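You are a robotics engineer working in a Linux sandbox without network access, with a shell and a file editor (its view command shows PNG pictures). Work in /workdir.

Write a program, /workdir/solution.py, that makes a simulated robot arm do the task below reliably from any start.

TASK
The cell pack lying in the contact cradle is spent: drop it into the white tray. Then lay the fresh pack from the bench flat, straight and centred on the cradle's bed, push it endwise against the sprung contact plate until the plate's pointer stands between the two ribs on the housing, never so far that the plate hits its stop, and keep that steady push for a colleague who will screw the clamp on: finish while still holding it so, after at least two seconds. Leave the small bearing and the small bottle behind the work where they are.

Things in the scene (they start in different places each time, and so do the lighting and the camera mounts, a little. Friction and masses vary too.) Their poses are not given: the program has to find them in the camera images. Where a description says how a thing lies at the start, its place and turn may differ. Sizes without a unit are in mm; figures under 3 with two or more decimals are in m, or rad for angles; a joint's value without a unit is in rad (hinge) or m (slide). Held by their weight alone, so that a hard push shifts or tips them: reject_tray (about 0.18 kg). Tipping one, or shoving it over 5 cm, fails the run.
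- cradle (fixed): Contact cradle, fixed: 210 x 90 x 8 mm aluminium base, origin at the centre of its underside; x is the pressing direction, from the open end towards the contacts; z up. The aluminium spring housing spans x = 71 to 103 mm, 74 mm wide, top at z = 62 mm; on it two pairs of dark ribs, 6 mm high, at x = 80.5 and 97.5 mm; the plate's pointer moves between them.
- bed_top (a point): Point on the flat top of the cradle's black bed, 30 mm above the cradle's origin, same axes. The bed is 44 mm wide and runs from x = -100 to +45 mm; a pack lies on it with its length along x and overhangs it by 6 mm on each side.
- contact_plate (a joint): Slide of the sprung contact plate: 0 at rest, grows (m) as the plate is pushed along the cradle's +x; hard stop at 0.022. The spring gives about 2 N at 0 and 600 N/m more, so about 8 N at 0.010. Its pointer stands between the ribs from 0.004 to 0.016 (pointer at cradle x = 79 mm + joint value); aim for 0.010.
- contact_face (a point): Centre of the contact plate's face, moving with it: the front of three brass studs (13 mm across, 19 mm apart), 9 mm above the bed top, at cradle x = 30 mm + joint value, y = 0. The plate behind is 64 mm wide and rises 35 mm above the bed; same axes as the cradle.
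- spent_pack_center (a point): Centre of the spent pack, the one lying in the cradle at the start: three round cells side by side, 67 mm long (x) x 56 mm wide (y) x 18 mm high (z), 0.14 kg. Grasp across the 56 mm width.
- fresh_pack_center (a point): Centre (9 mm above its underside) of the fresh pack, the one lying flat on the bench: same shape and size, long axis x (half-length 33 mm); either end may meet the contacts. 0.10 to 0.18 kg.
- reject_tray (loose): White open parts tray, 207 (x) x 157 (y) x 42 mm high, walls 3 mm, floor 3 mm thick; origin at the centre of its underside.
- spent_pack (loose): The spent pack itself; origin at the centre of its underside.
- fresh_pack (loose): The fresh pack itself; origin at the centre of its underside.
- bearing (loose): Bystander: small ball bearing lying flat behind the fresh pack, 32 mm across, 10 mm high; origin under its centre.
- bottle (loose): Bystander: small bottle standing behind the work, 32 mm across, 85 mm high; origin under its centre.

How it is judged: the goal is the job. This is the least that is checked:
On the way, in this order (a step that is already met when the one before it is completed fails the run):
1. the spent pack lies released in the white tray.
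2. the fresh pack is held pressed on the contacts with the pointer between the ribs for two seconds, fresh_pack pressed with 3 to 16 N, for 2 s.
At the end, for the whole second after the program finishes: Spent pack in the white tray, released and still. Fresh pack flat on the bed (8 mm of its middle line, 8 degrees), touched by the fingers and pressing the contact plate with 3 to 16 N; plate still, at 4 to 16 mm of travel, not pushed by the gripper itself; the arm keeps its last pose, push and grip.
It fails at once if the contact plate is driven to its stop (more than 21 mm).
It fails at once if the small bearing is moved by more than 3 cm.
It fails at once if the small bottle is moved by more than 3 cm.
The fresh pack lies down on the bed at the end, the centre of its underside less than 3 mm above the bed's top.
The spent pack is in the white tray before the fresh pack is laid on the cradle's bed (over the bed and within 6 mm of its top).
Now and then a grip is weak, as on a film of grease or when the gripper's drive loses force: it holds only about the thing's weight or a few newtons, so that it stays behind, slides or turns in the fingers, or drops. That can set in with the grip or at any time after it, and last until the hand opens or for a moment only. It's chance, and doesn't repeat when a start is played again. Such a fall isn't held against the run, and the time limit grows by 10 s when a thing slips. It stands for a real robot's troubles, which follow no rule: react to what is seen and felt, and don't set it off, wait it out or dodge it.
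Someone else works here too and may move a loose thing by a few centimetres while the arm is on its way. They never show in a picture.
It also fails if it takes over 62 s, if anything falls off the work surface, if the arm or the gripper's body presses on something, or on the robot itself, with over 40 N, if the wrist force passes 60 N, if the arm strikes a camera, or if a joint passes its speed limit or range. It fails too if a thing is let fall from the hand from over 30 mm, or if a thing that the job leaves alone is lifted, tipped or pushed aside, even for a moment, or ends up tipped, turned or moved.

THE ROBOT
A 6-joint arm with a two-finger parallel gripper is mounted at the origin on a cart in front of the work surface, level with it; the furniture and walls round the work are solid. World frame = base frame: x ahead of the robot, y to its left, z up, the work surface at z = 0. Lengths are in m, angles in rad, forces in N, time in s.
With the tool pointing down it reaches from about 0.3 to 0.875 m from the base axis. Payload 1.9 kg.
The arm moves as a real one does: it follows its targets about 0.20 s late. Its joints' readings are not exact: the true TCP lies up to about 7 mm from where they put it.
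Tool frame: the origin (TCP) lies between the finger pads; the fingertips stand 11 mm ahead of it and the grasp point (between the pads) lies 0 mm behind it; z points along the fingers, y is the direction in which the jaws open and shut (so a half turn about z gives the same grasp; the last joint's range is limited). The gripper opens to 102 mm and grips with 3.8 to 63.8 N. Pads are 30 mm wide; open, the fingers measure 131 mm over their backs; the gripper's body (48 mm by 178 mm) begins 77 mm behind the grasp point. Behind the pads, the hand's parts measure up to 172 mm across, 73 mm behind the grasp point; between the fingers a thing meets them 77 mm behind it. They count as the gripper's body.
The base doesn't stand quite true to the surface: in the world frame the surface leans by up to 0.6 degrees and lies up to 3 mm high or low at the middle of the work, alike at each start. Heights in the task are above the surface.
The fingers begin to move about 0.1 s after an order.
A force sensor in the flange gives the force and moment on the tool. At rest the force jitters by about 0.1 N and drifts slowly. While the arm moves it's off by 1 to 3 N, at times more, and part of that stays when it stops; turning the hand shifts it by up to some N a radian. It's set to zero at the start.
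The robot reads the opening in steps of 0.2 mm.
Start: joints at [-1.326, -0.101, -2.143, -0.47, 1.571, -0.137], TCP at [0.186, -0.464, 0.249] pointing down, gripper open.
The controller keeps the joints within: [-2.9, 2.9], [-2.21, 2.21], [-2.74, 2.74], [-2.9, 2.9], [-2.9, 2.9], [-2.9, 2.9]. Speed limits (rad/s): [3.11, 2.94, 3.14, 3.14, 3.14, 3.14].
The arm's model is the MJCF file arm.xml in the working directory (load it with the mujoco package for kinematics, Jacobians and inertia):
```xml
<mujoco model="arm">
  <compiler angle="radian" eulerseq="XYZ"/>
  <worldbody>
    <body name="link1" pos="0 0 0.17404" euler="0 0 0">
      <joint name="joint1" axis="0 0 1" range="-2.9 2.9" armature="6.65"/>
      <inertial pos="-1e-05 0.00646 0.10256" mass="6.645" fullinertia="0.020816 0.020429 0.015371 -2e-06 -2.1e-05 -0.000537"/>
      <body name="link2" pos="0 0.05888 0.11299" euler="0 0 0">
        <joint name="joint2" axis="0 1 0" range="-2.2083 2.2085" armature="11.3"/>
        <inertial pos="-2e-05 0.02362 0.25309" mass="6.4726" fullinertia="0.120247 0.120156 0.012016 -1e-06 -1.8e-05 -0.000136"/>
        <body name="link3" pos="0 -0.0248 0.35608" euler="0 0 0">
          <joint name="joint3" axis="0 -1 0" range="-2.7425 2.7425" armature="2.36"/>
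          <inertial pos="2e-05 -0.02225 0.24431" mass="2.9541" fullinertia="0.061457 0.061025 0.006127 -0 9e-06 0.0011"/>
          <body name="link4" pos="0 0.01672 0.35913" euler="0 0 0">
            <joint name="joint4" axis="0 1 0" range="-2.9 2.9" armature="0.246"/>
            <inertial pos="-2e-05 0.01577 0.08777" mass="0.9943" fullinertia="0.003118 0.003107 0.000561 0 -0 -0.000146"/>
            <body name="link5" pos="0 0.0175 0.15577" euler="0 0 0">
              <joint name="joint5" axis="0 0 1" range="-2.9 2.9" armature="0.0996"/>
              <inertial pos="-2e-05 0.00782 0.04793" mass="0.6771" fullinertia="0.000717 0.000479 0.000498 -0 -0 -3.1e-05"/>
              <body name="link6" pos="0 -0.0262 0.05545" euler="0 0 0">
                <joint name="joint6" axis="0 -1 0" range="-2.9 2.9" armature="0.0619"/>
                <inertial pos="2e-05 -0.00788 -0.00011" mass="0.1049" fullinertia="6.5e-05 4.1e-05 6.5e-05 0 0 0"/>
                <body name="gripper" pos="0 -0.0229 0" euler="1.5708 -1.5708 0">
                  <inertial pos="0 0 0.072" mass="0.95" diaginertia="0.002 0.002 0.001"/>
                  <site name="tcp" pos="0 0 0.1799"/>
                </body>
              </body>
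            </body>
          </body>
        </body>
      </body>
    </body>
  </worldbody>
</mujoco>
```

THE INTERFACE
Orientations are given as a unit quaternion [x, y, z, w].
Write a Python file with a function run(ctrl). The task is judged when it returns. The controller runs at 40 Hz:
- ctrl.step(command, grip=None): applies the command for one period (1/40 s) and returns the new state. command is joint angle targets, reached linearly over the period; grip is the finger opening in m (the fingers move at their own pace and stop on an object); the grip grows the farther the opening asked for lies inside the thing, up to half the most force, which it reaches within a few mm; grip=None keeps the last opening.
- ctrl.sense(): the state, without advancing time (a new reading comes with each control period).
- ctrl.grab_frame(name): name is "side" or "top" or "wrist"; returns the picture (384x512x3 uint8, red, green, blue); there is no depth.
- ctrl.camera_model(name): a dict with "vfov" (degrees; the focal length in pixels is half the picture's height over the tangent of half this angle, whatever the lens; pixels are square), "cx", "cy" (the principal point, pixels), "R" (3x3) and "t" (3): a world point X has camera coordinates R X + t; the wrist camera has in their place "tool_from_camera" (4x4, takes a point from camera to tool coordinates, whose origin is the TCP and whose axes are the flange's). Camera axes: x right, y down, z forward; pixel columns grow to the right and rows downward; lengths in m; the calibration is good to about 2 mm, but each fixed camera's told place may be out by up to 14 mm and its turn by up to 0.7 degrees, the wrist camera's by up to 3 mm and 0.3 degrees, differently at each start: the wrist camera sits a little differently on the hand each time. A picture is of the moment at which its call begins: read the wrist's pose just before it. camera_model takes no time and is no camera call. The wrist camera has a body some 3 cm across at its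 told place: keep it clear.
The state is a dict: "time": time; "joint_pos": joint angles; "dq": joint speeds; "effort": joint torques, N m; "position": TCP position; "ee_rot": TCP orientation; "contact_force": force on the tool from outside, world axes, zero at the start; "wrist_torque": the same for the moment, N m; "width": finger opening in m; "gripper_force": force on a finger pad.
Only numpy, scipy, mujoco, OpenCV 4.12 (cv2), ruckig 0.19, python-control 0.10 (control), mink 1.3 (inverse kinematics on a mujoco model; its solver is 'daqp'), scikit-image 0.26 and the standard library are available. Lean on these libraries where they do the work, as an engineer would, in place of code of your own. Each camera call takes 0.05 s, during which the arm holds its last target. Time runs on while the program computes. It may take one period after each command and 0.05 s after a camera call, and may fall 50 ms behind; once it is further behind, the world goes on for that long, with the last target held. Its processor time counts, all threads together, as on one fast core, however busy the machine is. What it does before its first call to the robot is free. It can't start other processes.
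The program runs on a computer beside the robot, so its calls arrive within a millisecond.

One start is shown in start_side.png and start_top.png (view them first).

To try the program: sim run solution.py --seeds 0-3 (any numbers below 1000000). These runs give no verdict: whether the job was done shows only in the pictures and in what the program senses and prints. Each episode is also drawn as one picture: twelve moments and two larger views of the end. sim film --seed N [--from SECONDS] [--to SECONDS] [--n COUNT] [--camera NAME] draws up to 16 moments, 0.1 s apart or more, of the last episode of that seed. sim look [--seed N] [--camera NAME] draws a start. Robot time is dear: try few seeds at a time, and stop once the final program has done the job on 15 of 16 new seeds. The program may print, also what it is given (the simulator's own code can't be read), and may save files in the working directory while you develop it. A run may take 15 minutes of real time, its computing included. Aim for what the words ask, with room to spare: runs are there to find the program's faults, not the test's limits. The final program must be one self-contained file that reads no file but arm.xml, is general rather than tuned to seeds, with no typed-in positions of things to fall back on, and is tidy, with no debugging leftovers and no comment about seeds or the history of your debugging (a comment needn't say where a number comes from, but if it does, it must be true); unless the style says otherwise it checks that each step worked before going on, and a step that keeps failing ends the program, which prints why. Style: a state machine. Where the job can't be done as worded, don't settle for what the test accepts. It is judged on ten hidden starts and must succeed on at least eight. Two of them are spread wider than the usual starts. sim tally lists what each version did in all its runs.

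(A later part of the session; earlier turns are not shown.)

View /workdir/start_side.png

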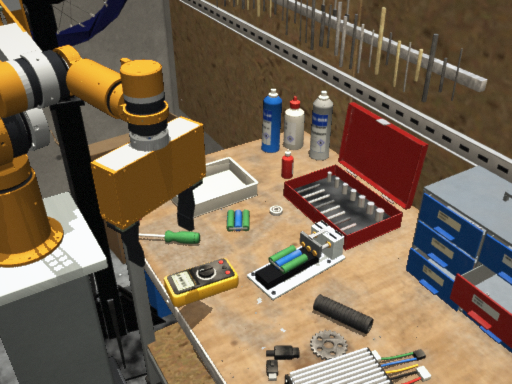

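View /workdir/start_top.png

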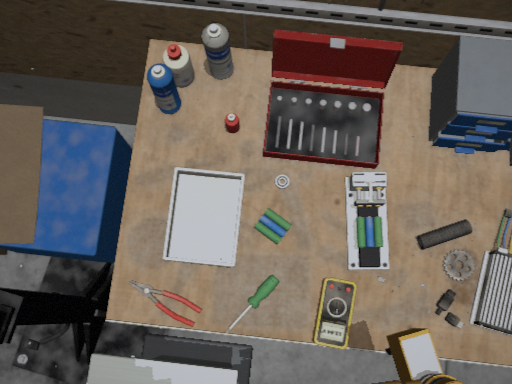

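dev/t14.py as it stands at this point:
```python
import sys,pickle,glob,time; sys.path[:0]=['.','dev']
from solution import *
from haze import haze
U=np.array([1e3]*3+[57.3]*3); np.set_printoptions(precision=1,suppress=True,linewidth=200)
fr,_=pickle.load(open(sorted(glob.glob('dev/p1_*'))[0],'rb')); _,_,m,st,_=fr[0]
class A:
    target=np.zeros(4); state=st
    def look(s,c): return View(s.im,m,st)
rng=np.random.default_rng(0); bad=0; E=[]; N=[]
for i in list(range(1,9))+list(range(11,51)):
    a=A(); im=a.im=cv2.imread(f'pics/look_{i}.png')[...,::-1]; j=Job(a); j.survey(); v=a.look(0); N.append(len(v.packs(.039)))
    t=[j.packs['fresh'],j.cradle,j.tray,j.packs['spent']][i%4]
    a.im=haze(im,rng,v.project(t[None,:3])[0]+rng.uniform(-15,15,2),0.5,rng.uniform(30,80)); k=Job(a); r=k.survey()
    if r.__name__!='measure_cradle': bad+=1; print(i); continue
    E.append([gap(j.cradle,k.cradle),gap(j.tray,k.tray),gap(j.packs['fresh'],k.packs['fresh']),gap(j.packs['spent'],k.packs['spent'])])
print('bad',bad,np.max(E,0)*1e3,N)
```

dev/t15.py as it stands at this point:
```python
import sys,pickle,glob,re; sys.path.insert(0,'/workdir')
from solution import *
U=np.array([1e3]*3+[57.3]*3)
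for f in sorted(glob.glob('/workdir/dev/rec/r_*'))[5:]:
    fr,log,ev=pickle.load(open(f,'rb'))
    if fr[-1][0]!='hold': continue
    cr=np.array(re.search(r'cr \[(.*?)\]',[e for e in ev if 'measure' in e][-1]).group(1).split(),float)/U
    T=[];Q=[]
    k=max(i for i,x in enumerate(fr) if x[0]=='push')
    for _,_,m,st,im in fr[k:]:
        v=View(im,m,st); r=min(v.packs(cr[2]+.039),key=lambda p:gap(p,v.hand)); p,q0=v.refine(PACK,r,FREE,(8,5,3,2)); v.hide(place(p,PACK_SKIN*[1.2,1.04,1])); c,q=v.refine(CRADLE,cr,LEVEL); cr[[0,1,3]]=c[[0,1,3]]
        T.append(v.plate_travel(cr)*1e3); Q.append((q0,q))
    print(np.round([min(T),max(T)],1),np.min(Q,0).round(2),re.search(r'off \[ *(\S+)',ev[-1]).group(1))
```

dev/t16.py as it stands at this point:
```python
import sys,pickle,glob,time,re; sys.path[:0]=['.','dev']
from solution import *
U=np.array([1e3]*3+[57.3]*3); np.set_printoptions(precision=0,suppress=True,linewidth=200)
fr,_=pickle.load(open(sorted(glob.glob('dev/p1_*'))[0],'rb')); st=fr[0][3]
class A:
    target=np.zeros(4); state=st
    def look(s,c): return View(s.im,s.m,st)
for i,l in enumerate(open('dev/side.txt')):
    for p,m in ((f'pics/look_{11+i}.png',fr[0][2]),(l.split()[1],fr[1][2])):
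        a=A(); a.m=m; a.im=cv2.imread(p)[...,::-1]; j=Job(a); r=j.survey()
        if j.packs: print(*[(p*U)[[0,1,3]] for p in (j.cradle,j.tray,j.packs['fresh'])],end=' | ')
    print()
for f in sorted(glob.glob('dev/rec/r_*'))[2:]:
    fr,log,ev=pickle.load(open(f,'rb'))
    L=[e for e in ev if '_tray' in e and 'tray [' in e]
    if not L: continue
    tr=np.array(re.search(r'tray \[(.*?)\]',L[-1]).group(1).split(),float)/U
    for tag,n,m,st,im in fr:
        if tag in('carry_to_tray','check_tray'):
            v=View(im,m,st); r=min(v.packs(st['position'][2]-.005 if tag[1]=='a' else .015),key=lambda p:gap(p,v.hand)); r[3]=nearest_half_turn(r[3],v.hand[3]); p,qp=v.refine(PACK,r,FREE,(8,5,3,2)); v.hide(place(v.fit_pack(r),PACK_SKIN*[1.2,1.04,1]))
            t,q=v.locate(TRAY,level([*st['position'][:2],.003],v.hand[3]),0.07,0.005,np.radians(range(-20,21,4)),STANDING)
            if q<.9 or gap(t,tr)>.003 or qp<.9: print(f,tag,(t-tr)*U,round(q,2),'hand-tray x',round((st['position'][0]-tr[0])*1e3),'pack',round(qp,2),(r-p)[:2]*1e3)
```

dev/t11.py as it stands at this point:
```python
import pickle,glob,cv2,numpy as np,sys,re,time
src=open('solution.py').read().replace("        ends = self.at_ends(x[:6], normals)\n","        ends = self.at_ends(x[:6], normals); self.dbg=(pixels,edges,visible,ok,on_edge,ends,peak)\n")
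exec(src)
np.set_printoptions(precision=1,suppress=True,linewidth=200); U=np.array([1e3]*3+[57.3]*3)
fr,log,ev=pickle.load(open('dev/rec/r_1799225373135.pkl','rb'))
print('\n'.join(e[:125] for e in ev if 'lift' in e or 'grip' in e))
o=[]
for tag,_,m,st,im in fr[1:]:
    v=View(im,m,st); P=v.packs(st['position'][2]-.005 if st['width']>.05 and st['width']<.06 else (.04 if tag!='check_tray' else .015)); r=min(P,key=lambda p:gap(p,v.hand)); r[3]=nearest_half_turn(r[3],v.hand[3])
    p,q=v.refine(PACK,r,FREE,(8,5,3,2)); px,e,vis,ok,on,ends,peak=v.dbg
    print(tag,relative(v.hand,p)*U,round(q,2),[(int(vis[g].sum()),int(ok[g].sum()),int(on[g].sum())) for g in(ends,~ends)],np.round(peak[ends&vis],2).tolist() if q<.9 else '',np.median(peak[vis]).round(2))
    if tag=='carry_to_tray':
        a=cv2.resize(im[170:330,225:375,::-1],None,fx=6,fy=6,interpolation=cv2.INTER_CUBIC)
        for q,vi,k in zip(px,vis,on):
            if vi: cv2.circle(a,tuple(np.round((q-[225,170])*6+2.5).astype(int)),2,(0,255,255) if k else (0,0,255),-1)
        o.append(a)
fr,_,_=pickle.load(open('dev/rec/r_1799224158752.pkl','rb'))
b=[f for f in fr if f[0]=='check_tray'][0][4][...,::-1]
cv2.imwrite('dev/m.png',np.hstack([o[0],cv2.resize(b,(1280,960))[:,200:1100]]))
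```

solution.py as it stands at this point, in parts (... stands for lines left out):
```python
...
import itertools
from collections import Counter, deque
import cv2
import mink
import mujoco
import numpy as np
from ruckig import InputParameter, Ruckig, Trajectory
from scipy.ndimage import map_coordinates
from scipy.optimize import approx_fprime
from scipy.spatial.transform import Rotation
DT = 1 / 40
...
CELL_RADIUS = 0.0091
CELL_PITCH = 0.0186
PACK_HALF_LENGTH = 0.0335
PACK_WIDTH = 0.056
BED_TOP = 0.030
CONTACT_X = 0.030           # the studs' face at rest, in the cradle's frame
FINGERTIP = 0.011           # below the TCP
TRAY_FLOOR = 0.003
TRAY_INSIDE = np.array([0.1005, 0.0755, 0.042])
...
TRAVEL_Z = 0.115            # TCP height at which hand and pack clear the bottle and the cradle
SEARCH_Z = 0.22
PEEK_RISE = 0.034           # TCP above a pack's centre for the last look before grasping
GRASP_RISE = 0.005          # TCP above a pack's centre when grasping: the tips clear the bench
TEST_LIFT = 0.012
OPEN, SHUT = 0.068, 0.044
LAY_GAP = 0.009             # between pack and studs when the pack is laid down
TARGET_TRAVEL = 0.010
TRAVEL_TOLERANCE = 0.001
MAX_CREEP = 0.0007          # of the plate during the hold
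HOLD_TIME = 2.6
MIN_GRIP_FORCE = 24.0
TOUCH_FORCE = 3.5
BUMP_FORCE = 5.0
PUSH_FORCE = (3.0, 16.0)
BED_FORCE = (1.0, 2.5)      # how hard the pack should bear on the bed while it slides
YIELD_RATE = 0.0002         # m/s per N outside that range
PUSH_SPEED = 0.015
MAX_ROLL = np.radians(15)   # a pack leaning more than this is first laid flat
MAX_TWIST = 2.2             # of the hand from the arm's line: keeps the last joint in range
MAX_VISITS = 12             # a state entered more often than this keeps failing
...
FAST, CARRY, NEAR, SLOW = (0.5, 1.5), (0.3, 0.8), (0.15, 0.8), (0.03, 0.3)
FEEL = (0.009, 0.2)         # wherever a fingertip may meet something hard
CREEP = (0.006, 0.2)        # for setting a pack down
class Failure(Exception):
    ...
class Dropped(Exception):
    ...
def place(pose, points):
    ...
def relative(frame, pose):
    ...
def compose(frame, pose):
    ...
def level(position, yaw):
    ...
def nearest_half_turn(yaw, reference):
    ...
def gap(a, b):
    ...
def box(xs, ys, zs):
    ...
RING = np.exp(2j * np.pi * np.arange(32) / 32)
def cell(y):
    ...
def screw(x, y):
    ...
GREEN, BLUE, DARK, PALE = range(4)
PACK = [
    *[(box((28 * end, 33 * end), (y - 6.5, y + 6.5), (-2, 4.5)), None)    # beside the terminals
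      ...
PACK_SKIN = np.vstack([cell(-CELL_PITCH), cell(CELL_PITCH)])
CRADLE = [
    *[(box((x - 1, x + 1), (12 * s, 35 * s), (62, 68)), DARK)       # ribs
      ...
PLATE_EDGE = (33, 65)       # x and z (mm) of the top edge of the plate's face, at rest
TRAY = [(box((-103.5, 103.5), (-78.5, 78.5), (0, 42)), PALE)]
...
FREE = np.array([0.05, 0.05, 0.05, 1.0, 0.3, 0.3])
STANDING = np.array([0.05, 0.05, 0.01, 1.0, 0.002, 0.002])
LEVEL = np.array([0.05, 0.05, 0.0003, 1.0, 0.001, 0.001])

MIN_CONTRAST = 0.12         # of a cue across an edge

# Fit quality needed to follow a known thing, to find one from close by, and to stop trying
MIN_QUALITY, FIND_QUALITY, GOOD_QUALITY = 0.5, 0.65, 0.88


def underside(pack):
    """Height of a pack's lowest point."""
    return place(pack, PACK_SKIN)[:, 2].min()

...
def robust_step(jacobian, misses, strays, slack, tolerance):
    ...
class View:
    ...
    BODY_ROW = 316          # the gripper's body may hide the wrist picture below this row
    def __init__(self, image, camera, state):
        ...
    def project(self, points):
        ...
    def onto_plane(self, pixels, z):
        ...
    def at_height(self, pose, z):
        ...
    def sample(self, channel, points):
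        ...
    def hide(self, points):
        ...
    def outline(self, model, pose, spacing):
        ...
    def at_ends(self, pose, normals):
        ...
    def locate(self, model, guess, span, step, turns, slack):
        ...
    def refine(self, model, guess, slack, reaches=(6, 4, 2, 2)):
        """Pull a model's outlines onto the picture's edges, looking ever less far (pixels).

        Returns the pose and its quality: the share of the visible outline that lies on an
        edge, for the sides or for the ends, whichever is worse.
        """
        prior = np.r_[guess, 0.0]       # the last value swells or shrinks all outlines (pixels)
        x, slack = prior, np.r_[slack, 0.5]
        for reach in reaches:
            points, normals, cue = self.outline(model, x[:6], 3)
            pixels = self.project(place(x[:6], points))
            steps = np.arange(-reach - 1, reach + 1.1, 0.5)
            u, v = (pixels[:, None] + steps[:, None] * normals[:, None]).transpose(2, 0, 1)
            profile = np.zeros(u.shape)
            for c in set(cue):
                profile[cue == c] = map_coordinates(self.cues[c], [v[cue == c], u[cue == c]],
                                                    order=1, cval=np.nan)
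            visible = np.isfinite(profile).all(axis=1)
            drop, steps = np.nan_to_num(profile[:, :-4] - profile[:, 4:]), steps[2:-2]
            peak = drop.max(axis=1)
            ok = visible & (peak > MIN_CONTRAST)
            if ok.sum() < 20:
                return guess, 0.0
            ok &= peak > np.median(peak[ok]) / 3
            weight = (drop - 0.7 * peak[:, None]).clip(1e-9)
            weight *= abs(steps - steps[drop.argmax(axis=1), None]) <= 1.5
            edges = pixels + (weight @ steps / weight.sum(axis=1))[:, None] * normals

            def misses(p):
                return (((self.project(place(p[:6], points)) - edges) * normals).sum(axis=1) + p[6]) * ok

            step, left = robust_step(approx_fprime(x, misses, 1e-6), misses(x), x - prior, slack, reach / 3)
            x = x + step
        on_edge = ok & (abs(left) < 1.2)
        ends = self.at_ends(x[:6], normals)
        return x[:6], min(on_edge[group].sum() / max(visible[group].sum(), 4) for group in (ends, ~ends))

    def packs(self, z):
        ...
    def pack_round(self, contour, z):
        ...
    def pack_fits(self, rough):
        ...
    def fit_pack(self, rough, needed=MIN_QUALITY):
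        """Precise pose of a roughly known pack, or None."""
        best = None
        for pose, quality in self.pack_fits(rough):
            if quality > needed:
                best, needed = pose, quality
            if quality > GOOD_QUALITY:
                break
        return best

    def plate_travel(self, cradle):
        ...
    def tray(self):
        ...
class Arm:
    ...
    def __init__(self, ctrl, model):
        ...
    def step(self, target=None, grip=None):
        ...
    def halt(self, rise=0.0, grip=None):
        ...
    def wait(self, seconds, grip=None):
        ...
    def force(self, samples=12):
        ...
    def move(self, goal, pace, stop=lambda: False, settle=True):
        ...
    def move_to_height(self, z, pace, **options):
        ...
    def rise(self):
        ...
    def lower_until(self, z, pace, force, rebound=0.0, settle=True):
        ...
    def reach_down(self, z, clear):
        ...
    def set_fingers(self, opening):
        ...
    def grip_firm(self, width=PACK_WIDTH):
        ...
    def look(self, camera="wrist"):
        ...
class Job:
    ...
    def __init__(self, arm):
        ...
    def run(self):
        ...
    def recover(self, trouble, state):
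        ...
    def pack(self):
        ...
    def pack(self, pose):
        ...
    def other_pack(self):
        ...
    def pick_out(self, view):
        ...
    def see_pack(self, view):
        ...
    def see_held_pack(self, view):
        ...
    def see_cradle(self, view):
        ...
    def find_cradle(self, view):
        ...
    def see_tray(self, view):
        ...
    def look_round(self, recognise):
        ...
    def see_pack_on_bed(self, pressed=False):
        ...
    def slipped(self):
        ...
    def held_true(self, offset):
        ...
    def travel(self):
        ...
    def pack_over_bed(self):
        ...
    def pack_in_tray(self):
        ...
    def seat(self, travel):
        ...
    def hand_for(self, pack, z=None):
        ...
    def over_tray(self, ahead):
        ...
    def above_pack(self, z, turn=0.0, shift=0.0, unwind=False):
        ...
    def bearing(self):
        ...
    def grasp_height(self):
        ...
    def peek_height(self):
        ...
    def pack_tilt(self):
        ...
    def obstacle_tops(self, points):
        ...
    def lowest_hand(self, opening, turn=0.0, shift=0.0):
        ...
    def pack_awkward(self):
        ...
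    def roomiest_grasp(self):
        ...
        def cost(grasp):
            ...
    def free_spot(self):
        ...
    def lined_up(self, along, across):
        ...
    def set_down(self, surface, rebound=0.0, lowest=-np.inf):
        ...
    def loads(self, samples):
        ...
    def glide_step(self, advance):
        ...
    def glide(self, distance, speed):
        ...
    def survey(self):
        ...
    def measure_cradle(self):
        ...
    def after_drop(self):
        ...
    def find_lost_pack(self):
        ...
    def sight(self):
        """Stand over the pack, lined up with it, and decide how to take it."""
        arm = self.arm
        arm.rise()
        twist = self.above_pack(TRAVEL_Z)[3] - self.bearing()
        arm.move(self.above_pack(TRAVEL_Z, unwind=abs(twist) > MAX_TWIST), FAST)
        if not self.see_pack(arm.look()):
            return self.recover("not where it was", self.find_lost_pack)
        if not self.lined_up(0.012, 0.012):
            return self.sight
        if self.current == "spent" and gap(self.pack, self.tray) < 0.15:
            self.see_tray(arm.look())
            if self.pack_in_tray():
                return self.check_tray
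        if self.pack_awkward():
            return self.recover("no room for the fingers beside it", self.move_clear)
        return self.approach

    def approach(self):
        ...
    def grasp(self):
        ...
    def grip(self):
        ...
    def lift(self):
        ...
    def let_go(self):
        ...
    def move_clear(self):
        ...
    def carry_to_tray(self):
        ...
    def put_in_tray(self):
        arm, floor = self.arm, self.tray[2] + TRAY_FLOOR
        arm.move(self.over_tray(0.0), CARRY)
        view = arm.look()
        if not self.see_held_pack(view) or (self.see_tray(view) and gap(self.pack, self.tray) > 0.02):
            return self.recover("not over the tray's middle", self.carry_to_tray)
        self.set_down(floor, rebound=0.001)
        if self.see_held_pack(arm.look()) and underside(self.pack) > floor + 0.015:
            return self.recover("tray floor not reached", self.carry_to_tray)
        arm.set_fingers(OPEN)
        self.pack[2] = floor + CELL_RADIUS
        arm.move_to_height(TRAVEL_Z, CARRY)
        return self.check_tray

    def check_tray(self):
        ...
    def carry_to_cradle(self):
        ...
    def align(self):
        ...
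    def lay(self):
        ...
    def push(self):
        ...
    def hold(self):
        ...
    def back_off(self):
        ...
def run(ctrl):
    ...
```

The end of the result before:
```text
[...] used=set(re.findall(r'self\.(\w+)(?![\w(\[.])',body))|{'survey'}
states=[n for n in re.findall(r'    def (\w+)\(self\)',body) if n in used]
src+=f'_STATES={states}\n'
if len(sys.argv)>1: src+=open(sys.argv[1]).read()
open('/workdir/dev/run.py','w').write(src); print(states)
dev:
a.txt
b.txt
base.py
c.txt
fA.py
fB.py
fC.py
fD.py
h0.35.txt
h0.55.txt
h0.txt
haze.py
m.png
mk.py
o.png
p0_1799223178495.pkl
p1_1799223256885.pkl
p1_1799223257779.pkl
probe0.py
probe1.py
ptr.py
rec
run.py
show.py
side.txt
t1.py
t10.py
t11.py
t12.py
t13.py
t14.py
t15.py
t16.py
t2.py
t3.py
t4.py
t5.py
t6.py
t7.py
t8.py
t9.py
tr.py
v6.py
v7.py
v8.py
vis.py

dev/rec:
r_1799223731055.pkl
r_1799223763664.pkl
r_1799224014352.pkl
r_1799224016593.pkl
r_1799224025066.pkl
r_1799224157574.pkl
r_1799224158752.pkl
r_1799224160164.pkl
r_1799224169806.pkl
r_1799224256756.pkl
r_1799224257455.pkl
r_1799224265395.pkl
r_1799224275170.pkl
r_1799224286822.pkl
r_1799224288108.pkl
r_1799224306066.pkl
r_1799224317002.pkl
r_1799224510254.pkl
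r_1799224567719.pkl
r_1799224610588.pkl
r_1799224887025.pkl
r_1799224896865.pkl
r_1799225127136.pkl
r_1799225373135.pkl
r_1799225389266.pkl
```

```bash
cd /workdir && cat > dev/t17.py <<'E'
import pickle,glob,cv2,numpy as np,sys,re,time
src=open('solution.py').read().replace("        ends = self.at_ends(x[:6], normals)\n","        ends = self.at_ends(x[:6], normals); self.dbg=(pixels,edges,visible,ok,on_edge,ends,peak,left)\n")
exec(src)
np.set_printoptions(precision=1,suppress=True,linewidth=200); U=np.array([1e3]*3+[57.3]*3)
fr,log,ev=pickle.load(open('dev/rec/r_1799225373135.pkl','rb'))
for tag,_,m,st,im in fr[1:]:
    v=View(im,m,st); P=v.packs(st['position'][2]-.005 if st['width']>.05 and st['width']<.06 else (.04 if tag!='check_tray' else .015)); r=min(P,key=lambda p:gap(p,v.hand)); r[3]=nearest_half_turn(r[3],v.hand[3])
    print(tag)
    best=0
    for i,(p,q) in enumerate(v.pack_fits(r)):
        px,e,vis,ok,on,ends,peak,left=v.dbg
        if q>best or i<2: print('   ',i,relative(v.hand,p)*U,round(q,2),[(int(vis[g].sum()),int(ok[g].sum()),int(on[g].sum())) for g in(ends,~ends)],'rms',np.sqrt(np.mean(np.minimum(left[ok&~ends]**2,1.44))).round(2))
        best=max(best,q)
        if q>.88: break
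E
OMP_NUM_THREADS=1 python dev/t17.py
```

```text
measure_cradle
    0 [-27.9 -12.  -92.6  -1.8  -0.5  -0.2] 1.0 [(29, 29, 29), (142, 142, 142)] rms 0.25
sight
    0 [ -1.   -0.2 -72.7   0.   -1.6   0.1] 0.99 [(29, 29, 29), (159, 158, 158)] rms 0.22
approach
    0 [ -0.5   0.3 -35.5   0.   -1.   -0.2] 0.89 [(37, 37, 33), (185, 184, 184)] rms 0.22
grasp
    0 [-0.  -0.  -5.1  0.  -0.9 -0. ] 0.58 [(12, 12, 7), (209, 209, 209)] rms 0.25
    1 [-0.  -0.  -5.3 -0.  -0.7 -0.5] 0.67 [(12, 8, 8), (209, 209, 209)] rms 0.25
    14 [-0.  -0.  -5.3 -0.  -0.8 -0.6] 0.73 [(11, 8, 8), (208, 208, 208)] rms 0.24
    19 [ 0.  -0.  -5.  -0.  -0.5  0.2] 0.75 [(12, 9, 9), (207, 207, 207)] rms 0.23
grip
    0 [-0.2 -0.7 -3.6 -0.3  1.5 -1. ] 0.83 [(12, 10, 10), (158, 158, 158)] rms 0.23
    1 [-0.2 -0.7 -3.6 -0.3  1.4 -0.8] 0.91 [(11, 10, 10), (159, 159, 159)] rms 0.24
lift
    0 [-0.1 -0.7 -3.5 -0.3  1.2 -0.7] 0.73 [(11, 8, 8), (158, 158, 158)] rms 0.23
    1 [-0.1 -0.7 -3.7 -0.2  0.8 -1. ] 0.64 [(13, 0, 0), (131, 131, 131)] rms 0.23
    5 [-0.1 -0.7 -3.6 -0.3  1.6 -0.9] 0.75 [(12, 9, 9), (157, 157, 157)] rms 0.23
    7 [-0.2 -0.7 -3.5 -0.3  1.6 -0.7] 0.82 [(11, 9, 9), (158, 158, 158)] rms 0.24
    10 [ 0.3 -0.4 -1.4 -0.  -1.1  5.9] 0.9 [(10, 9, 9), (116, 116, 113)] rms 0.26
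let_go
    0 [-0.1 -0.7 -4.9 -0.  -0.8 -0.9] 0.75 [(12, 10, 9), (208, 208, 208)] rms 0.24
    1 [-0.1 -0.7 -4.9 -0.  -0.7 -0.9] 0.92 [(13, 12, 12), (209, 209, 209)] rms 0.24
grasp
    0 [-0.1 -0.7 -4.6 -0.  -0.8 -0.9] 0.91 [(11, 10, 10), (209, 209, 209)] rms 0.24
grip
    0 [-0.3 -0.7 -3.6 -0.3  1.4 -0.8] 0.91 [(11, 10, 10), (155, 155, 155)] rms 0.22
lift
    0 [-0.3 -0.7 -3.6 -0.3  1.6 -0.7] 0.82 [(11, 9, 9), (158, 158, 158)] rms 0.23
    1 [-0.3 -0.7 -3.5 -0.4  1.8 -0.8] 0.91 [(11, 10, 10), (160, 160, 160)] rms 0.24
let_go
    0 [-0.2 -0.7 -4.8 -0.  -0.7 -0.9] 0.82 [(11, 11, 9), (209, 209, 209)] rms 0.25
    1 [-0.2 -0.7 -4.8 -0.  -0.6 -0.9] 0.92 [(12, 11, 11), (210, 210, 210)] rms 0.25
grasp
    0 [-0.1 -0.5 -4.6 -0.  -0.8 -0.6] 0.75 [(12, 11, 9), (209, 209, 209)] rms 0.25
    1 [-0.1 -0.5 -4.6 -0.  -0.6 -0.7] 1.0 [(11, 11, 11), (210, 210, 210)] rms 0.25
grip
    0 [-0.4 -0.7 -3.8 -0.3  1.5 -1.1] 0.91 [(11, 10, 10), (157, 157, 157)] rms 0.23
lift
    0 [-0.5 -0.7 -3.6 -0.3  1.3 -0.5] 0.64 [(11, 11, 7), (158, 158, 158)] rms 0.23
    1 [-0.4 -0.6 -3.2 -0.2  0.4  3.3] 0.64 [(12, 0, 0), (105, 105, 105)] rms 0.22
    2 [-0.1 -0.5 -1.9 -0.1 -0.5  5.5] 0.82 [(11, 11, 9), (118, 118, 114)] rms 0.27
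    8 [-0.1 -0.5 -1.9 -0.1 -0.7  5.6] 0.97 [(11, 11, 11), (117, 117, 113)] rms 0.25
let_go
    0 [-0.5 -0.6 -4.8  0.  -0.9 -0.2] 0.58 [(12, 12, 7), (209, 209, 209)] rms 0.25
    1 [-0.5 -0.6 -4.8  0.  -0.8 -0.2] 0.64 [(12, 0, 0), (190, 190, 190)] rms 0.25
    6 [-0.5 -0.6 -4.8  0.  -0.7 -0.1] 0.67 [(12, 12, 8), (209, 209, 209)] rms 0.25
    19 [-0.5 -0.6 -4.9 -0.  -0.5 -0.4] 0.82 [(11, 9, 9), (205, 205, 205)] rms 0.25
grasp
    0 [-0.4 -0.7 -4.5  0.1 -1.   0. ] 0.58 [(12, 12, 7), (208, 208, 208)] rms 0.26
    1 [-0.4 -0.7 -4.6  0.1 -1.  -0. ] 0.58 [(12, 0, 0), (104, 104, 104)] rms 0.27
    5 [-0.4 -0.7 -4.6  0.  -0.7 -0.1] 0.73 [(11, 11, 8), (208, 208, 208)] rms 0.26
    18 [-1.1 -0.7 -4.4  0.  -0.8  0.4] 1.0 [(12, 12, 12), (208, 208, 208)] rms 0.27
grip
    0 [-0.5 -0.7 -3.7 -0.3  1.2 -0.6] 0.64 [(11, 11, 7), (155, 155, 155)] rms 0.23
    1 [-0.4 -0.7 -3.7 -0.2  1.  -0.2] 0.58 [(11, 0, 0), (137, 137, 137)] rms 0.21
    2 [-0.1 -0.5 -1.9 -0.1 -0.7  5.5] 0.82 [(11, 11, 9), (119, 119, 116)] rms 0.28
    11 [-0.  -0.4 -1.5 -0.1 -0.3  6. ] 0.9 [(10, 10, 9), (118, 118, 114)] rms 0.27
lift
    0 [-0.5 -0.7 -3.6 -0.3  1.4 -0.6] 0.64 [(11, 11, 7), (155, 155, 155)] rms 0.23
    1 [-0.4 -0.7 -3.7 -0.2  1.1 -0.4] 0.58 [(11, 0, 0), (129, 129, 129)] rms 0.21
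    2 [-0.1 -0.4 -1.7 -0.1 -0.6  5.8] 0.8 [(10, 10, 8), (118, 118, 113)] rms 0.27
    11 [ 0.  -0.4 -1.5 -0.1 -0.3  6. ] 0.97 [(10, 10, 10), (119, 119, 115)] rms 0.28
carry_to_tray
    0 [-0.2 -0.8 -4.8 -0.1 -0.7  0.1] 0.58 [(12, 12, 7), (118, 118, 118)] rms 0.2
    1 [-0.  -0.7 -4.1 -0.1  0.2 -0.6] 0.64 [(12, 0, 0), (166, 165, 164)] rms 0.21
    6 [-0.1 -0.7 -3.9 -0.1  0.5 -0.4] 0.7 [(10, 10, 7), (155, 155, 155)] rms 0.18
carry_to_tray
    0 [-0.2 -0.8 -4.9 -0.1 -1.   0.2] 0.58 [(12, 11, 7), (118, 118, 118)] rms 0.18
    1 [-0.  -0.7 -4.1 -0.1 -0.1 -0.5] 0.73 [(45, 1, 1), (173, 155, 153)] rms 0.23
    2 [ 0.2 -0.7 -4.2 -0.1 -0.1 -0.7] 0.75 [(12, 9, 9), (152, 152, 152)] rms 0.18
    5 [ 0.  -0.7 -4.1 -0.1  0.1 -0.6] 0.82 [(11, 9, 9), (153, 153, 153)] rms 0.18
put_in_tray
    0 [-8.2 -0.7 -4.3 -0.1  0.  -1.1] 0.0 [(13, 0, 0), (135, 135, 135)] rms 0.19
    1 [-0.1 -0.7 -4.1 -0.1 -0.  -0.7] 0.64 [(12, 0, 0), (52, 52, 52)] rms 0.18
check_tray
    0 [   0.3   -1.  -100.6   -0.    -1.4   -0.1] 0.9 [(27, 27, 27), (145, 131, 131)] rms 0.17
```

```bash
cd /workdir && python - <<'E'
s=open('solution.py').read()
s=s.replace('''        edge, for the sides or for the ends, whichever is worse.
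''','''        edge, for the sides or for the ends, whichever is worse.  A few misses are forgiven,
        as little of a held pack's ends can be seen.
''')
s=s.replace('''        return x[:6], min(on_edge[group].sum() / max(visible[group].sum(), 4) for group in (ends, ~ends))
''','''        shares = [on_edge[group].sum() / max(visible[group].sum() - 5, 4) for group in (ends, ~ends)]
        return x[:6], min(1.0, *shares)
''')
s=s.replace('''        """Precise pose of a roughly known pack, or None."""
        best = None
        for pose, quality in self.pack_fits(rough):
            if quality > needed:
                best, needed = pose, quality
''','''        """Precise pose of a roughly known pack, or None.  A later fit has to be clearly better."""
        best = None
        for pose, quality in self.pack_fits(rough):
            if quality > needed:
                best, needed = pose, quality + 0.1
''')
open('solution.py','w').write(s)
E
OMP_NUM_THREADS=1 python dev/t17.py | cut -c1-130
export OMP_NUM_THREADS=1
(python dev/t13.py solution 0 > dev/h0.txt 2>&1 &  python dev/t13.py solution 0.55 > dev/h0.55.txt 2>&1 & python dev/t14.py > dev/a.txt 2>&1 & python dev/t15.py > dev/b.txt 2>&1 & python dev/t16.py > dev/c.txt 2>&1; wait)
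cat dev/h0.txt dev/h0.55.txt; tail dev/a.txt; tail -20 dev/b.txt; grep rec/ dev/c.txt
```

```text
measure_cradle
    0 [-27.9 -12.  -92.6  -1.8  -0.5  -0.2] 1.0 [(29, 29, 29), (142, 142, 142)] rms 0.25
sight
    0 [ -1.   -0.2 -72.7   0.   -1.6   0.1] 1.0 [(29, 29, 29), (159, 158, 158)] rms 0.22
approach
    0 [ -0.5   0.3 -35.5   0.   -1.   -0.2] 1.0 [(37, 37, 33), (185, 184, 184)] rms 0.22
grasp
    0 [-0.  -0.  -5.1  0.  -0.9 -0. ] 1.0 [(12, 12, 7), (209, 209, 209)] rms 0.25
grip
    0 [-0.2 -0.7 -3.6 -0.3  1.5 -1. ] 1.0 [(12, 10, 10), (158, 158, 158)] rms 0.23
lift
    0 [-0.1 -0.7 -3.5 -0.3  1.2 -0.7] 1.0 [(11, 8, 8), (158, 158, 158)] rms 0.23
let_go
    0 [-0.1 -0.7 -4.9 -0.  -0.8 -0.9] 1.0 [(12, 10, 9), (208, 208, 208)] rms 0.24
grasp
    0 [-0.1 -0.7 -4.6 -0.  -0.8 -0.9] 1.0 [(11, 10, 10), (209, 209, 209)] rms 0.24
grip
    0 [-0.3 -0.7 -3.6 -0.3  1.4 -0.8] 1.0 [(11, 10, 10), (155, 155, 155)] rms 0.22
lift
    0 [-0.3 -0.7 -3.6 -0.3  1.6 -0.7] 1.0 [(11, 9, 9), (158, 158, 158)] rms 0.23
let_go
    0 [-0.2 -0.7 -4.8 -0.  -0.7 -0.9] 1.0 [(11, 11, 9), (209, 209, 209)] rms 0.25
grasp
    0 [-0.1 -0.5 -4.6 -0.  -0.8 -0.6] 1.0 [(12, 11, 9), (209, 209, 209)] rms 0.25
grip
    0 [-0.4 -0.7 -3.8 -0.3  1.5 -1.1] 1.0 [(11, 10, 10), (157, 157, 157)] rms 0.23
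lift
    0 [-0.5 -0.7 -3.6 -0.3  1.3 -0.5] 1.0 [(11, 11, 7), (158, 158, 158)] rms 0.23
let_go
    0 [-0.5 -0.6 -4.8  0.  -0.9 -0.2] 1.0 [(12, 12, 7), (209, 209, 209)] rms 0.25
grasp
    0 [-0.4 -0.7 -4.5  0.1 -1.   0. ] 1.0 [(12, 12, 7), (208, 208, 208)] rms 0.26
grip
    0 [-0.5 -0.7 -3.7 -0.3  1.2 -0.6] 1.0 [(11, 11, 7), (155, 155, 155)] rms 0.23
lift
    0 [-0.5 -0.7 -3.6 -0.3  1.4 -0.6] 1.0 [(11, 11, 7), (155, 155, 155)] rms 0.23
carry_to_tray
    0 [-0.2 -0.8 -4.8 -0.1 -0.7  0.1] 1.0 [(12, 12, 7), (118, 118, 118)] rms 0.2
carry_to_tray
    0 [-0.2 -0.8 -4.9 -0.1 -1.   0.2] 1.0 [(12, 11, 7), (118, 118, 118)] rms 0.18
put_in_tray
    0 [-8.2 -0.7 -4.3 -0.1  0.  -1.1] 0.0 [(13, 0, 0), (135, 135, 135)] rms 0.19
    1 [-0.1 -0.7 -4.1 -0.1 -0.  -0.7] 1.0 [(11, 7, 7), (154, 154, 154)] rms 0.2
check_tray
    0 [   0.3   -1.  -100.6   -0.    -1.4   -0.1] 0.94 [(27, 27, 27), (145, 131, 131)] rms 0.17
measure_cradle   23/23 max err [0.03 0.01 0.04 0.02 0.16 0.06] t 0.01
findcr           23/23 max err [0.19 0.09 2.18 0.07 0.94 0.72] t 0.0
sight            23/23 max err [0.02 0.   0.01 0.   0.08 0.01] t 0.01
approach         23/23 max err [0.03 0.   0.01 0.01 0.09 0.02] t 0.01
grip             23/23 max err [0.1  0.01 0.06 0.04 0.57 0.15] t 0.01
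carry_to_tray    22/22 max err [0.17 0.07 0.56 0.06 0.58 0.19] t 0.01
tray             40/42 max err [10.71  0.58  0.44  0.1   0.29  0.1 ] t 0.0
check_tray       20/20 max err [0.01 0.   0.04 0.01 0.02 0.21] t 0.01
carry_to_cradle  17/17 max err [0.19 0.17 1.24 0.07 0.38 2.  ] t 0.02
cradle           51/51 max err [1.11 1.12 0.   0.12 0.   0.  ] t 0.0
lay              17/17 max err [0.04 0.   0.02 0.01 0.06 0.13] t 0.01
hold             17/17 max err [0.11 0.03 0.31 0.14 1.01 0.44] t 0.01
plate            17/17 max err [0.7 0.  0.  0.  0.  0. ] t 0.0
measure_cradle   23/23 max err [0.22 0.07 0.62 0.11 0.74 0.51] t 0.06
findcr           23/23 max err [0.19 0.09 2.19 0.06 0.94 0.72] t 0.0
sight            23/23 max err [0.23 0.05 0.66 0.05 0.48 0.28] t 0.06
approach         23/23 max err [0.22 0.03 0.34 0.11 1.1  0.24] t 0.07
grip             23/23 max err [0.22 0.06 0.46 0.14 1.24 0.79] t 0.06
carry_to_tray    22/22 max err [0.18 0.06 0.83 0.04 1.03 0.91] t 0.06
tray             40/42 max err [10.71  0.59  0.44  0.11  0.3   0.1 ] t 0.0
check_tray       20/20 max err [0.24 0.07 0.85 0.06 0.84 0.57] t 0.26
carry_to_cradle  17/17 max err [0.25 0.18 1.14 0.06 0.73 1.47] t 0.06
cradle           51/51 max err [1.11 1.   0.   0.12 0.   0.  ] t 0.0
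lay              17/17 max err [0.16 0.06 0.46 0.08 0.69 0.73] t 0.06
hold             17/17 max err [0.18 0.06 0.62 0.11 0.79 0.56] t 0.06
plate            17/17 max err [0.7 0.  0.  0.  0.  0. ] t 0.0
0.0 s, spent pack: fewer than two packs seen -> survey
36
bad 1 [ 0.2  0.4 20.6 21.8] [2, 2, 2, 2, 2, 2, 2, 2, 2, 2, 2, 2, 2, 2, 2, 2, 2, 2, 2, 2, 2, 2, 2, 2, 2, 2, 2, 2, 2, 2, 2, 2, 2, 2, 2, 2, 2, 2, 2, 2, 2, 2, 2, 2, 2, 2, 2, 2]
[9.5 9.6] [1.   0.87] 9.7
[9.5 9.5] [1.   0.93] 9.4
[9.7 9.7] [0.97 0.94] 9.8
[9.2 9.2] [1.   0.94] 9.1
[9.1 9.2] [1.   0.92] 9.4
[9.4 9.4] [1.  0.9] 9.6
[9.3 9.3] [1.   0.94] 9.5
[9.1 9.1] [1.   0.91] 9.1
[9.2 9.2] [1.   0.96] 9.2
[9.6 9.6] [1.   0.88] 9.7
[9.9 9.9] [1.   0.83] 9.8
[9.5 9.5] [1.   0.86] 9.7
[9.2 9.2] [1.   0.91] 9.4
[9.2 9.3] [1.   0.96] 9.5
dev/rec/r_1799224158752.pkl check_tray [28. -3.  0.  0. -0.  0.] 0.9 hand-tray x -2 pack 1.0 [-1.  0.]
dev/rec/r_1799224567719.pkl carry_to_tray [-17.  -2.  -0.   0.   0.  -0.] 0.56 hand-tray x -18 pack 1.0 [-0.  0.]
dev/rec/r_1799224567719.pkl carry_to_tray [-17.  -2.  -0.   0.  -0.  -0.] 0.57 hand-tray x -18 pack 1.0 [0. 0.]
dev/rec/r_1799224567719.pkl carry_to_tray [-17.  -2.  -0.   0.  -0.  -0.] 0.59 hand-tray x -18 pack 1.0 [0. 0.]
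dev/rec/r_1799224567719.pkl carry_to_tray [-3.  1. -6.  0. -0.  0.] 0.78 hand-tray x -18 pack 1.0 [0. 0.]
dev/rec/r_1799224896865.pkl carry_to_tray [-17.  -2.  -0.   0.  -0.  -0.] 0.6 hand-tray x -18 pack 1.0 [-0.  0.]
dev/rec/r_1799225389266.pkl carry_to_tray [11. -1. -0. -0.  0. -0.] 1.0 hand-tray x -3 pack 1.0 [1. 0.]
dev/rec/r_1799225389266.pkl carry_to_tray [11. -1. -0. -0. -0. -0.] 1.0 hand-tray x 10 pack 1.0 [1. 0.]
dev/rec/r_1799225389266.pkl carry_to_tray [11. -1. -0. -0. -0.  0.] 1.0 hand-tray x -2 pack 1.0 [1. 0.]
dev/rec/r_1799225389266.pkl carry_to_tray [11. -0. -0. -0. -0.  0.] 1.0 hand-tray x 26 pack 1.0 [1. 0.]
```

```bash
cd /workdir && python - <<'E'
s=open('solution.py').read()
s=s.replace("MIN_QUALITY, FIND_QUALITY, GOOD_QUALITY = 0.5, 0.65, 0.88","MIN_QUALITY, FIND_QUALITY, GOOD_QUALITY = 0.5, 0.65, 0.95")
s=s.replace('''                best, needed = pose, quality + 0.1
            if quality > GOOD_QUALITY:
                break
''','''                best, needed = pose, quality + 0.1
            if needed > GOOD_QUALITY:
                break
''')
open('solution.py','w').write(s)
E
cat dev/t14.py
export OMP_NUM_THREADS=1
(python dev/t13.py solution 0.55 > dev/h0.55.txt 2>&1 & python dev/t14.py > dev/a.txt 2>&1 &  python dev/t16.py > dev/c.txt 2>&1; wait)
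cat dev/h0.55.txt; tail dev/a.txt; cat dev/c.txt
```

```text
import sys,pickle,glob,time; sys.path[:0]=['.','dev']
from solution import *
from haze import haze
U=np.array([1e3]*3+[57.3]*3); np.set_printoptions(precision=1,suppress=True,linewidth=200)
fr,_=pickle.load(open(sorted(glob.glob('dev/p1_*'))[0],'rb')); _,_,m,st,_=fr[0]
class A:
    target=np.zeros(4); state=st
    def look(s,c): return View(s.im,m,st)
rng=np.random.default_rng(0); bad=0; E=[]; N=[]
for i in list(range(1,9))+list(range(11,51)):
    a=A(); im=a.im=cv2.imread(f'pics/look_{i}.png')[...,::-1]; j=Job(a); j.survey(); v=a.look(0); N.append(len(v.packs(.039)))
    t=[j.packs['fresh'],j.cradle,j.tray,j.packs['spent']][i%4]
    a.im=haze(im,rng,v.project(t[None,:3])[0]+rng.uniform(-15,15,2),0.5,rng.uniform(30,80)); k=Job(a); r=k.survey()
    if r.__name__!='measure_cradle': bad+=1; print(i); continue
    E.append([gap(j.cradle,k.cradle),gap(j.tray,k.tray),gap(j.packs['fresh'],k.packs['fresh']),gap(j.packs['spent'],k.packs['spent'])])
print('bad',bad,np.max(E,0)*1e3,N)
measure_cradle   23/23 max err [0.22 0.07 0.62 0.11 0.74 0.51] t 0.06
findcr           23/23 max err [0.19 0.09 2.19 0.06 0.94 0.72] t 0.0
sight            23/23 max err [0.23 0.05 0.66 0.05 0.48 0.28] t 0.06
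approach         23/23 max err [0.22 0.03 0.34 0.11 1.1  0.24] t 0.06
grip             23/23 max err [0.22 0.06 0.46 0.14 1.24 0.79] t 0.06
carry_to_tray    22/22 max err [0.18 0.06 0.83 0.04 1.03 0.91] t 0.06
tray             40/42 max err [10.71  0.59  0.44  0.11  0.3   0.1 ] t 0.0
check_tray       20/20 max err [0.24 0.07 0.85 0.06 0.84 0.57] t 0.25
carry_to_cradle  17/17 max err [0.25 0.18 1.14 0.06 0.73 1.47] t 0.06
cradle           51/51 max err [1.11 1.   0.   0.12 0.   0.  ] t 0.0
lay              17/17 max err [0.16 0.06 0.46 0.08 0.69 0.73] t 0.06
hold             17/17 max err [0.18 0.06 0.62 0.11 0.79 0.56] t 0.06
plate            17/17 max err [0.7 0.  0.  0.  0.  0. ] t 0.0
0.0 s, spent pack: fewer than two packs seen -> survey
36
bad 1 [ 0.2  0.4 20.6 21.8] [2, 2, 2, 2, 2, 2, 2, 2, 2, 2, 2, 2, 2, 2, 2, 2, 2, 2, 2, 2, 2, 2, 2, 2, 2, 2, 2, 2, 2, 2, 2, 2, 2, 2, 2, 2, 2, 2, 2, 2, 2, 2, 2, 2, 2, 2, 2, 2]
[ 498. -325.   -1.] [456. -28.   3.] [ 458. -213.  168.] | [ 476. -360.   -3.] [ 329. -739.  -11.] [ 437. -245.  167.] | 
[ 495. -385.    0.] [533.  43.  -4.] [ 427. -227.  140.] | [ 471. -429.   -3.] [ 311. -746.  -14.] [ 412. -267.  145.] | 
[604. -27.  -2.] [ 528. -332.    3.] [ 460. -169.   96.] | [549. -70.  -8.] [ 440. -330.   87.] [ 407. -202.   92.] | 
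[ 522. -396.    6.] [538. -28.   3.] [ 431. -295.   79.] | [ 513. -417.    5.] [ 329. -732.  -11.] [ 423. -306.   78.] | 
[521. -29.  -6.] [ 525. -342.   -1.] [ 475. -149.  141.] | [484. -21.  -8.] [ 477. -339.   -3.] [ 438. -149.  144.] | 
[476.  69.   2.] [ 533. -422.    2.] [ 440. -173.  103.] | 0.0 s, spent pack: fewer than two packs seen -> survey

[ 532. -389.   -0.] [502.  21.  -5.] [ 453. -124.  112.] | [ 498. -417.   -4.] [ 303. -728.  -13.] [ 433. -142.  109.] | 
[502. -63.   5.] [ 518. -422.   10.] [ 439. -184.   42.] | [467. -77.   4.] [ 477. -435.    8.] [ 405. -202.   41.] | 
[490.  46.  -4.] [ 506. -429.    5.] [ 395. -241.   28.] | 0.0 s, spent pack: fewer than two packs seen -> survey

[ 500. -362.   -2.] [558.  23.   0.] [ 385. -224.  163.] | 0.0 s, spent pack: cradle or tray not recognised -> survey

[ 369. -322.   -1.] [572.  17.   2.] [421. -98. 110.] | [ 358. -352.   -5.] [ 374. -756.  -14.] [ 414. -143.  107.] | 
[459. -12.   4.] [ 530. -433.    9.] [ 472. -199.  157.] | 0.0 s, spent pack: fewer than two packs seen -> survey

dev/rec/r_1799224567719.pkl carry_to_tray [-17.  -2.  -0.   0.   0.  -0.] 0.56 hand-tray x -18 pack 1.0 [-0.  0.]
dev/rec/r_1799224567719.pkl carry_to_tray [-17.  -2.  -0.   0.  -0.  -0.] 0.57 hand-tray x -18 pack 1.0 [0. 0.]
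dev/rec/r_1799224567719.pkl carry_to_tray [-17.  -2.  -0.   0.  -0.  -0.] 0.59 hand-tray x -18 pack 1.0 [0. 0.]
dev/rec/r_1799224567719.pkl carry_to_tray [-3.  1. -6.  0. -0.  0.] 0.78 hand-tray x -18 pack 1.0 [0. 0.]
dev/rec/r_1799224896865.pkl carry_to_tray [-17.  -2.  -0.   0.  -0.  -0.] 0.6 hand-tray x -18 pack 1.0 [-0.  0.]
dev/rec/r_1799225389266.pkl carry_to_tray [11. -1. -0. -0.  0. -0.] 1.0 hand-tray x -3 pack 1.0 [1. 0.]
dev/rec/r_1799225389266.pkl carry_to_tray [11. -1. -0. -0. -0. -0.] 1.0 hand-tray x 10 pack 1.0 [1. 0.]
dev/rec/r_1799225389266.pkl carry_to_tray [11. -1. -0. -0. -0.  0.] 1.0 hand-tray x -2 pack 1.0 [1. 0.]
dev/rec/r_1799225389266.pkl carry_to_tray [11. -0. -0. -0. -0.  0.] 1.0 hand-tray x 26 pack 1.0 [1. 0.]
```

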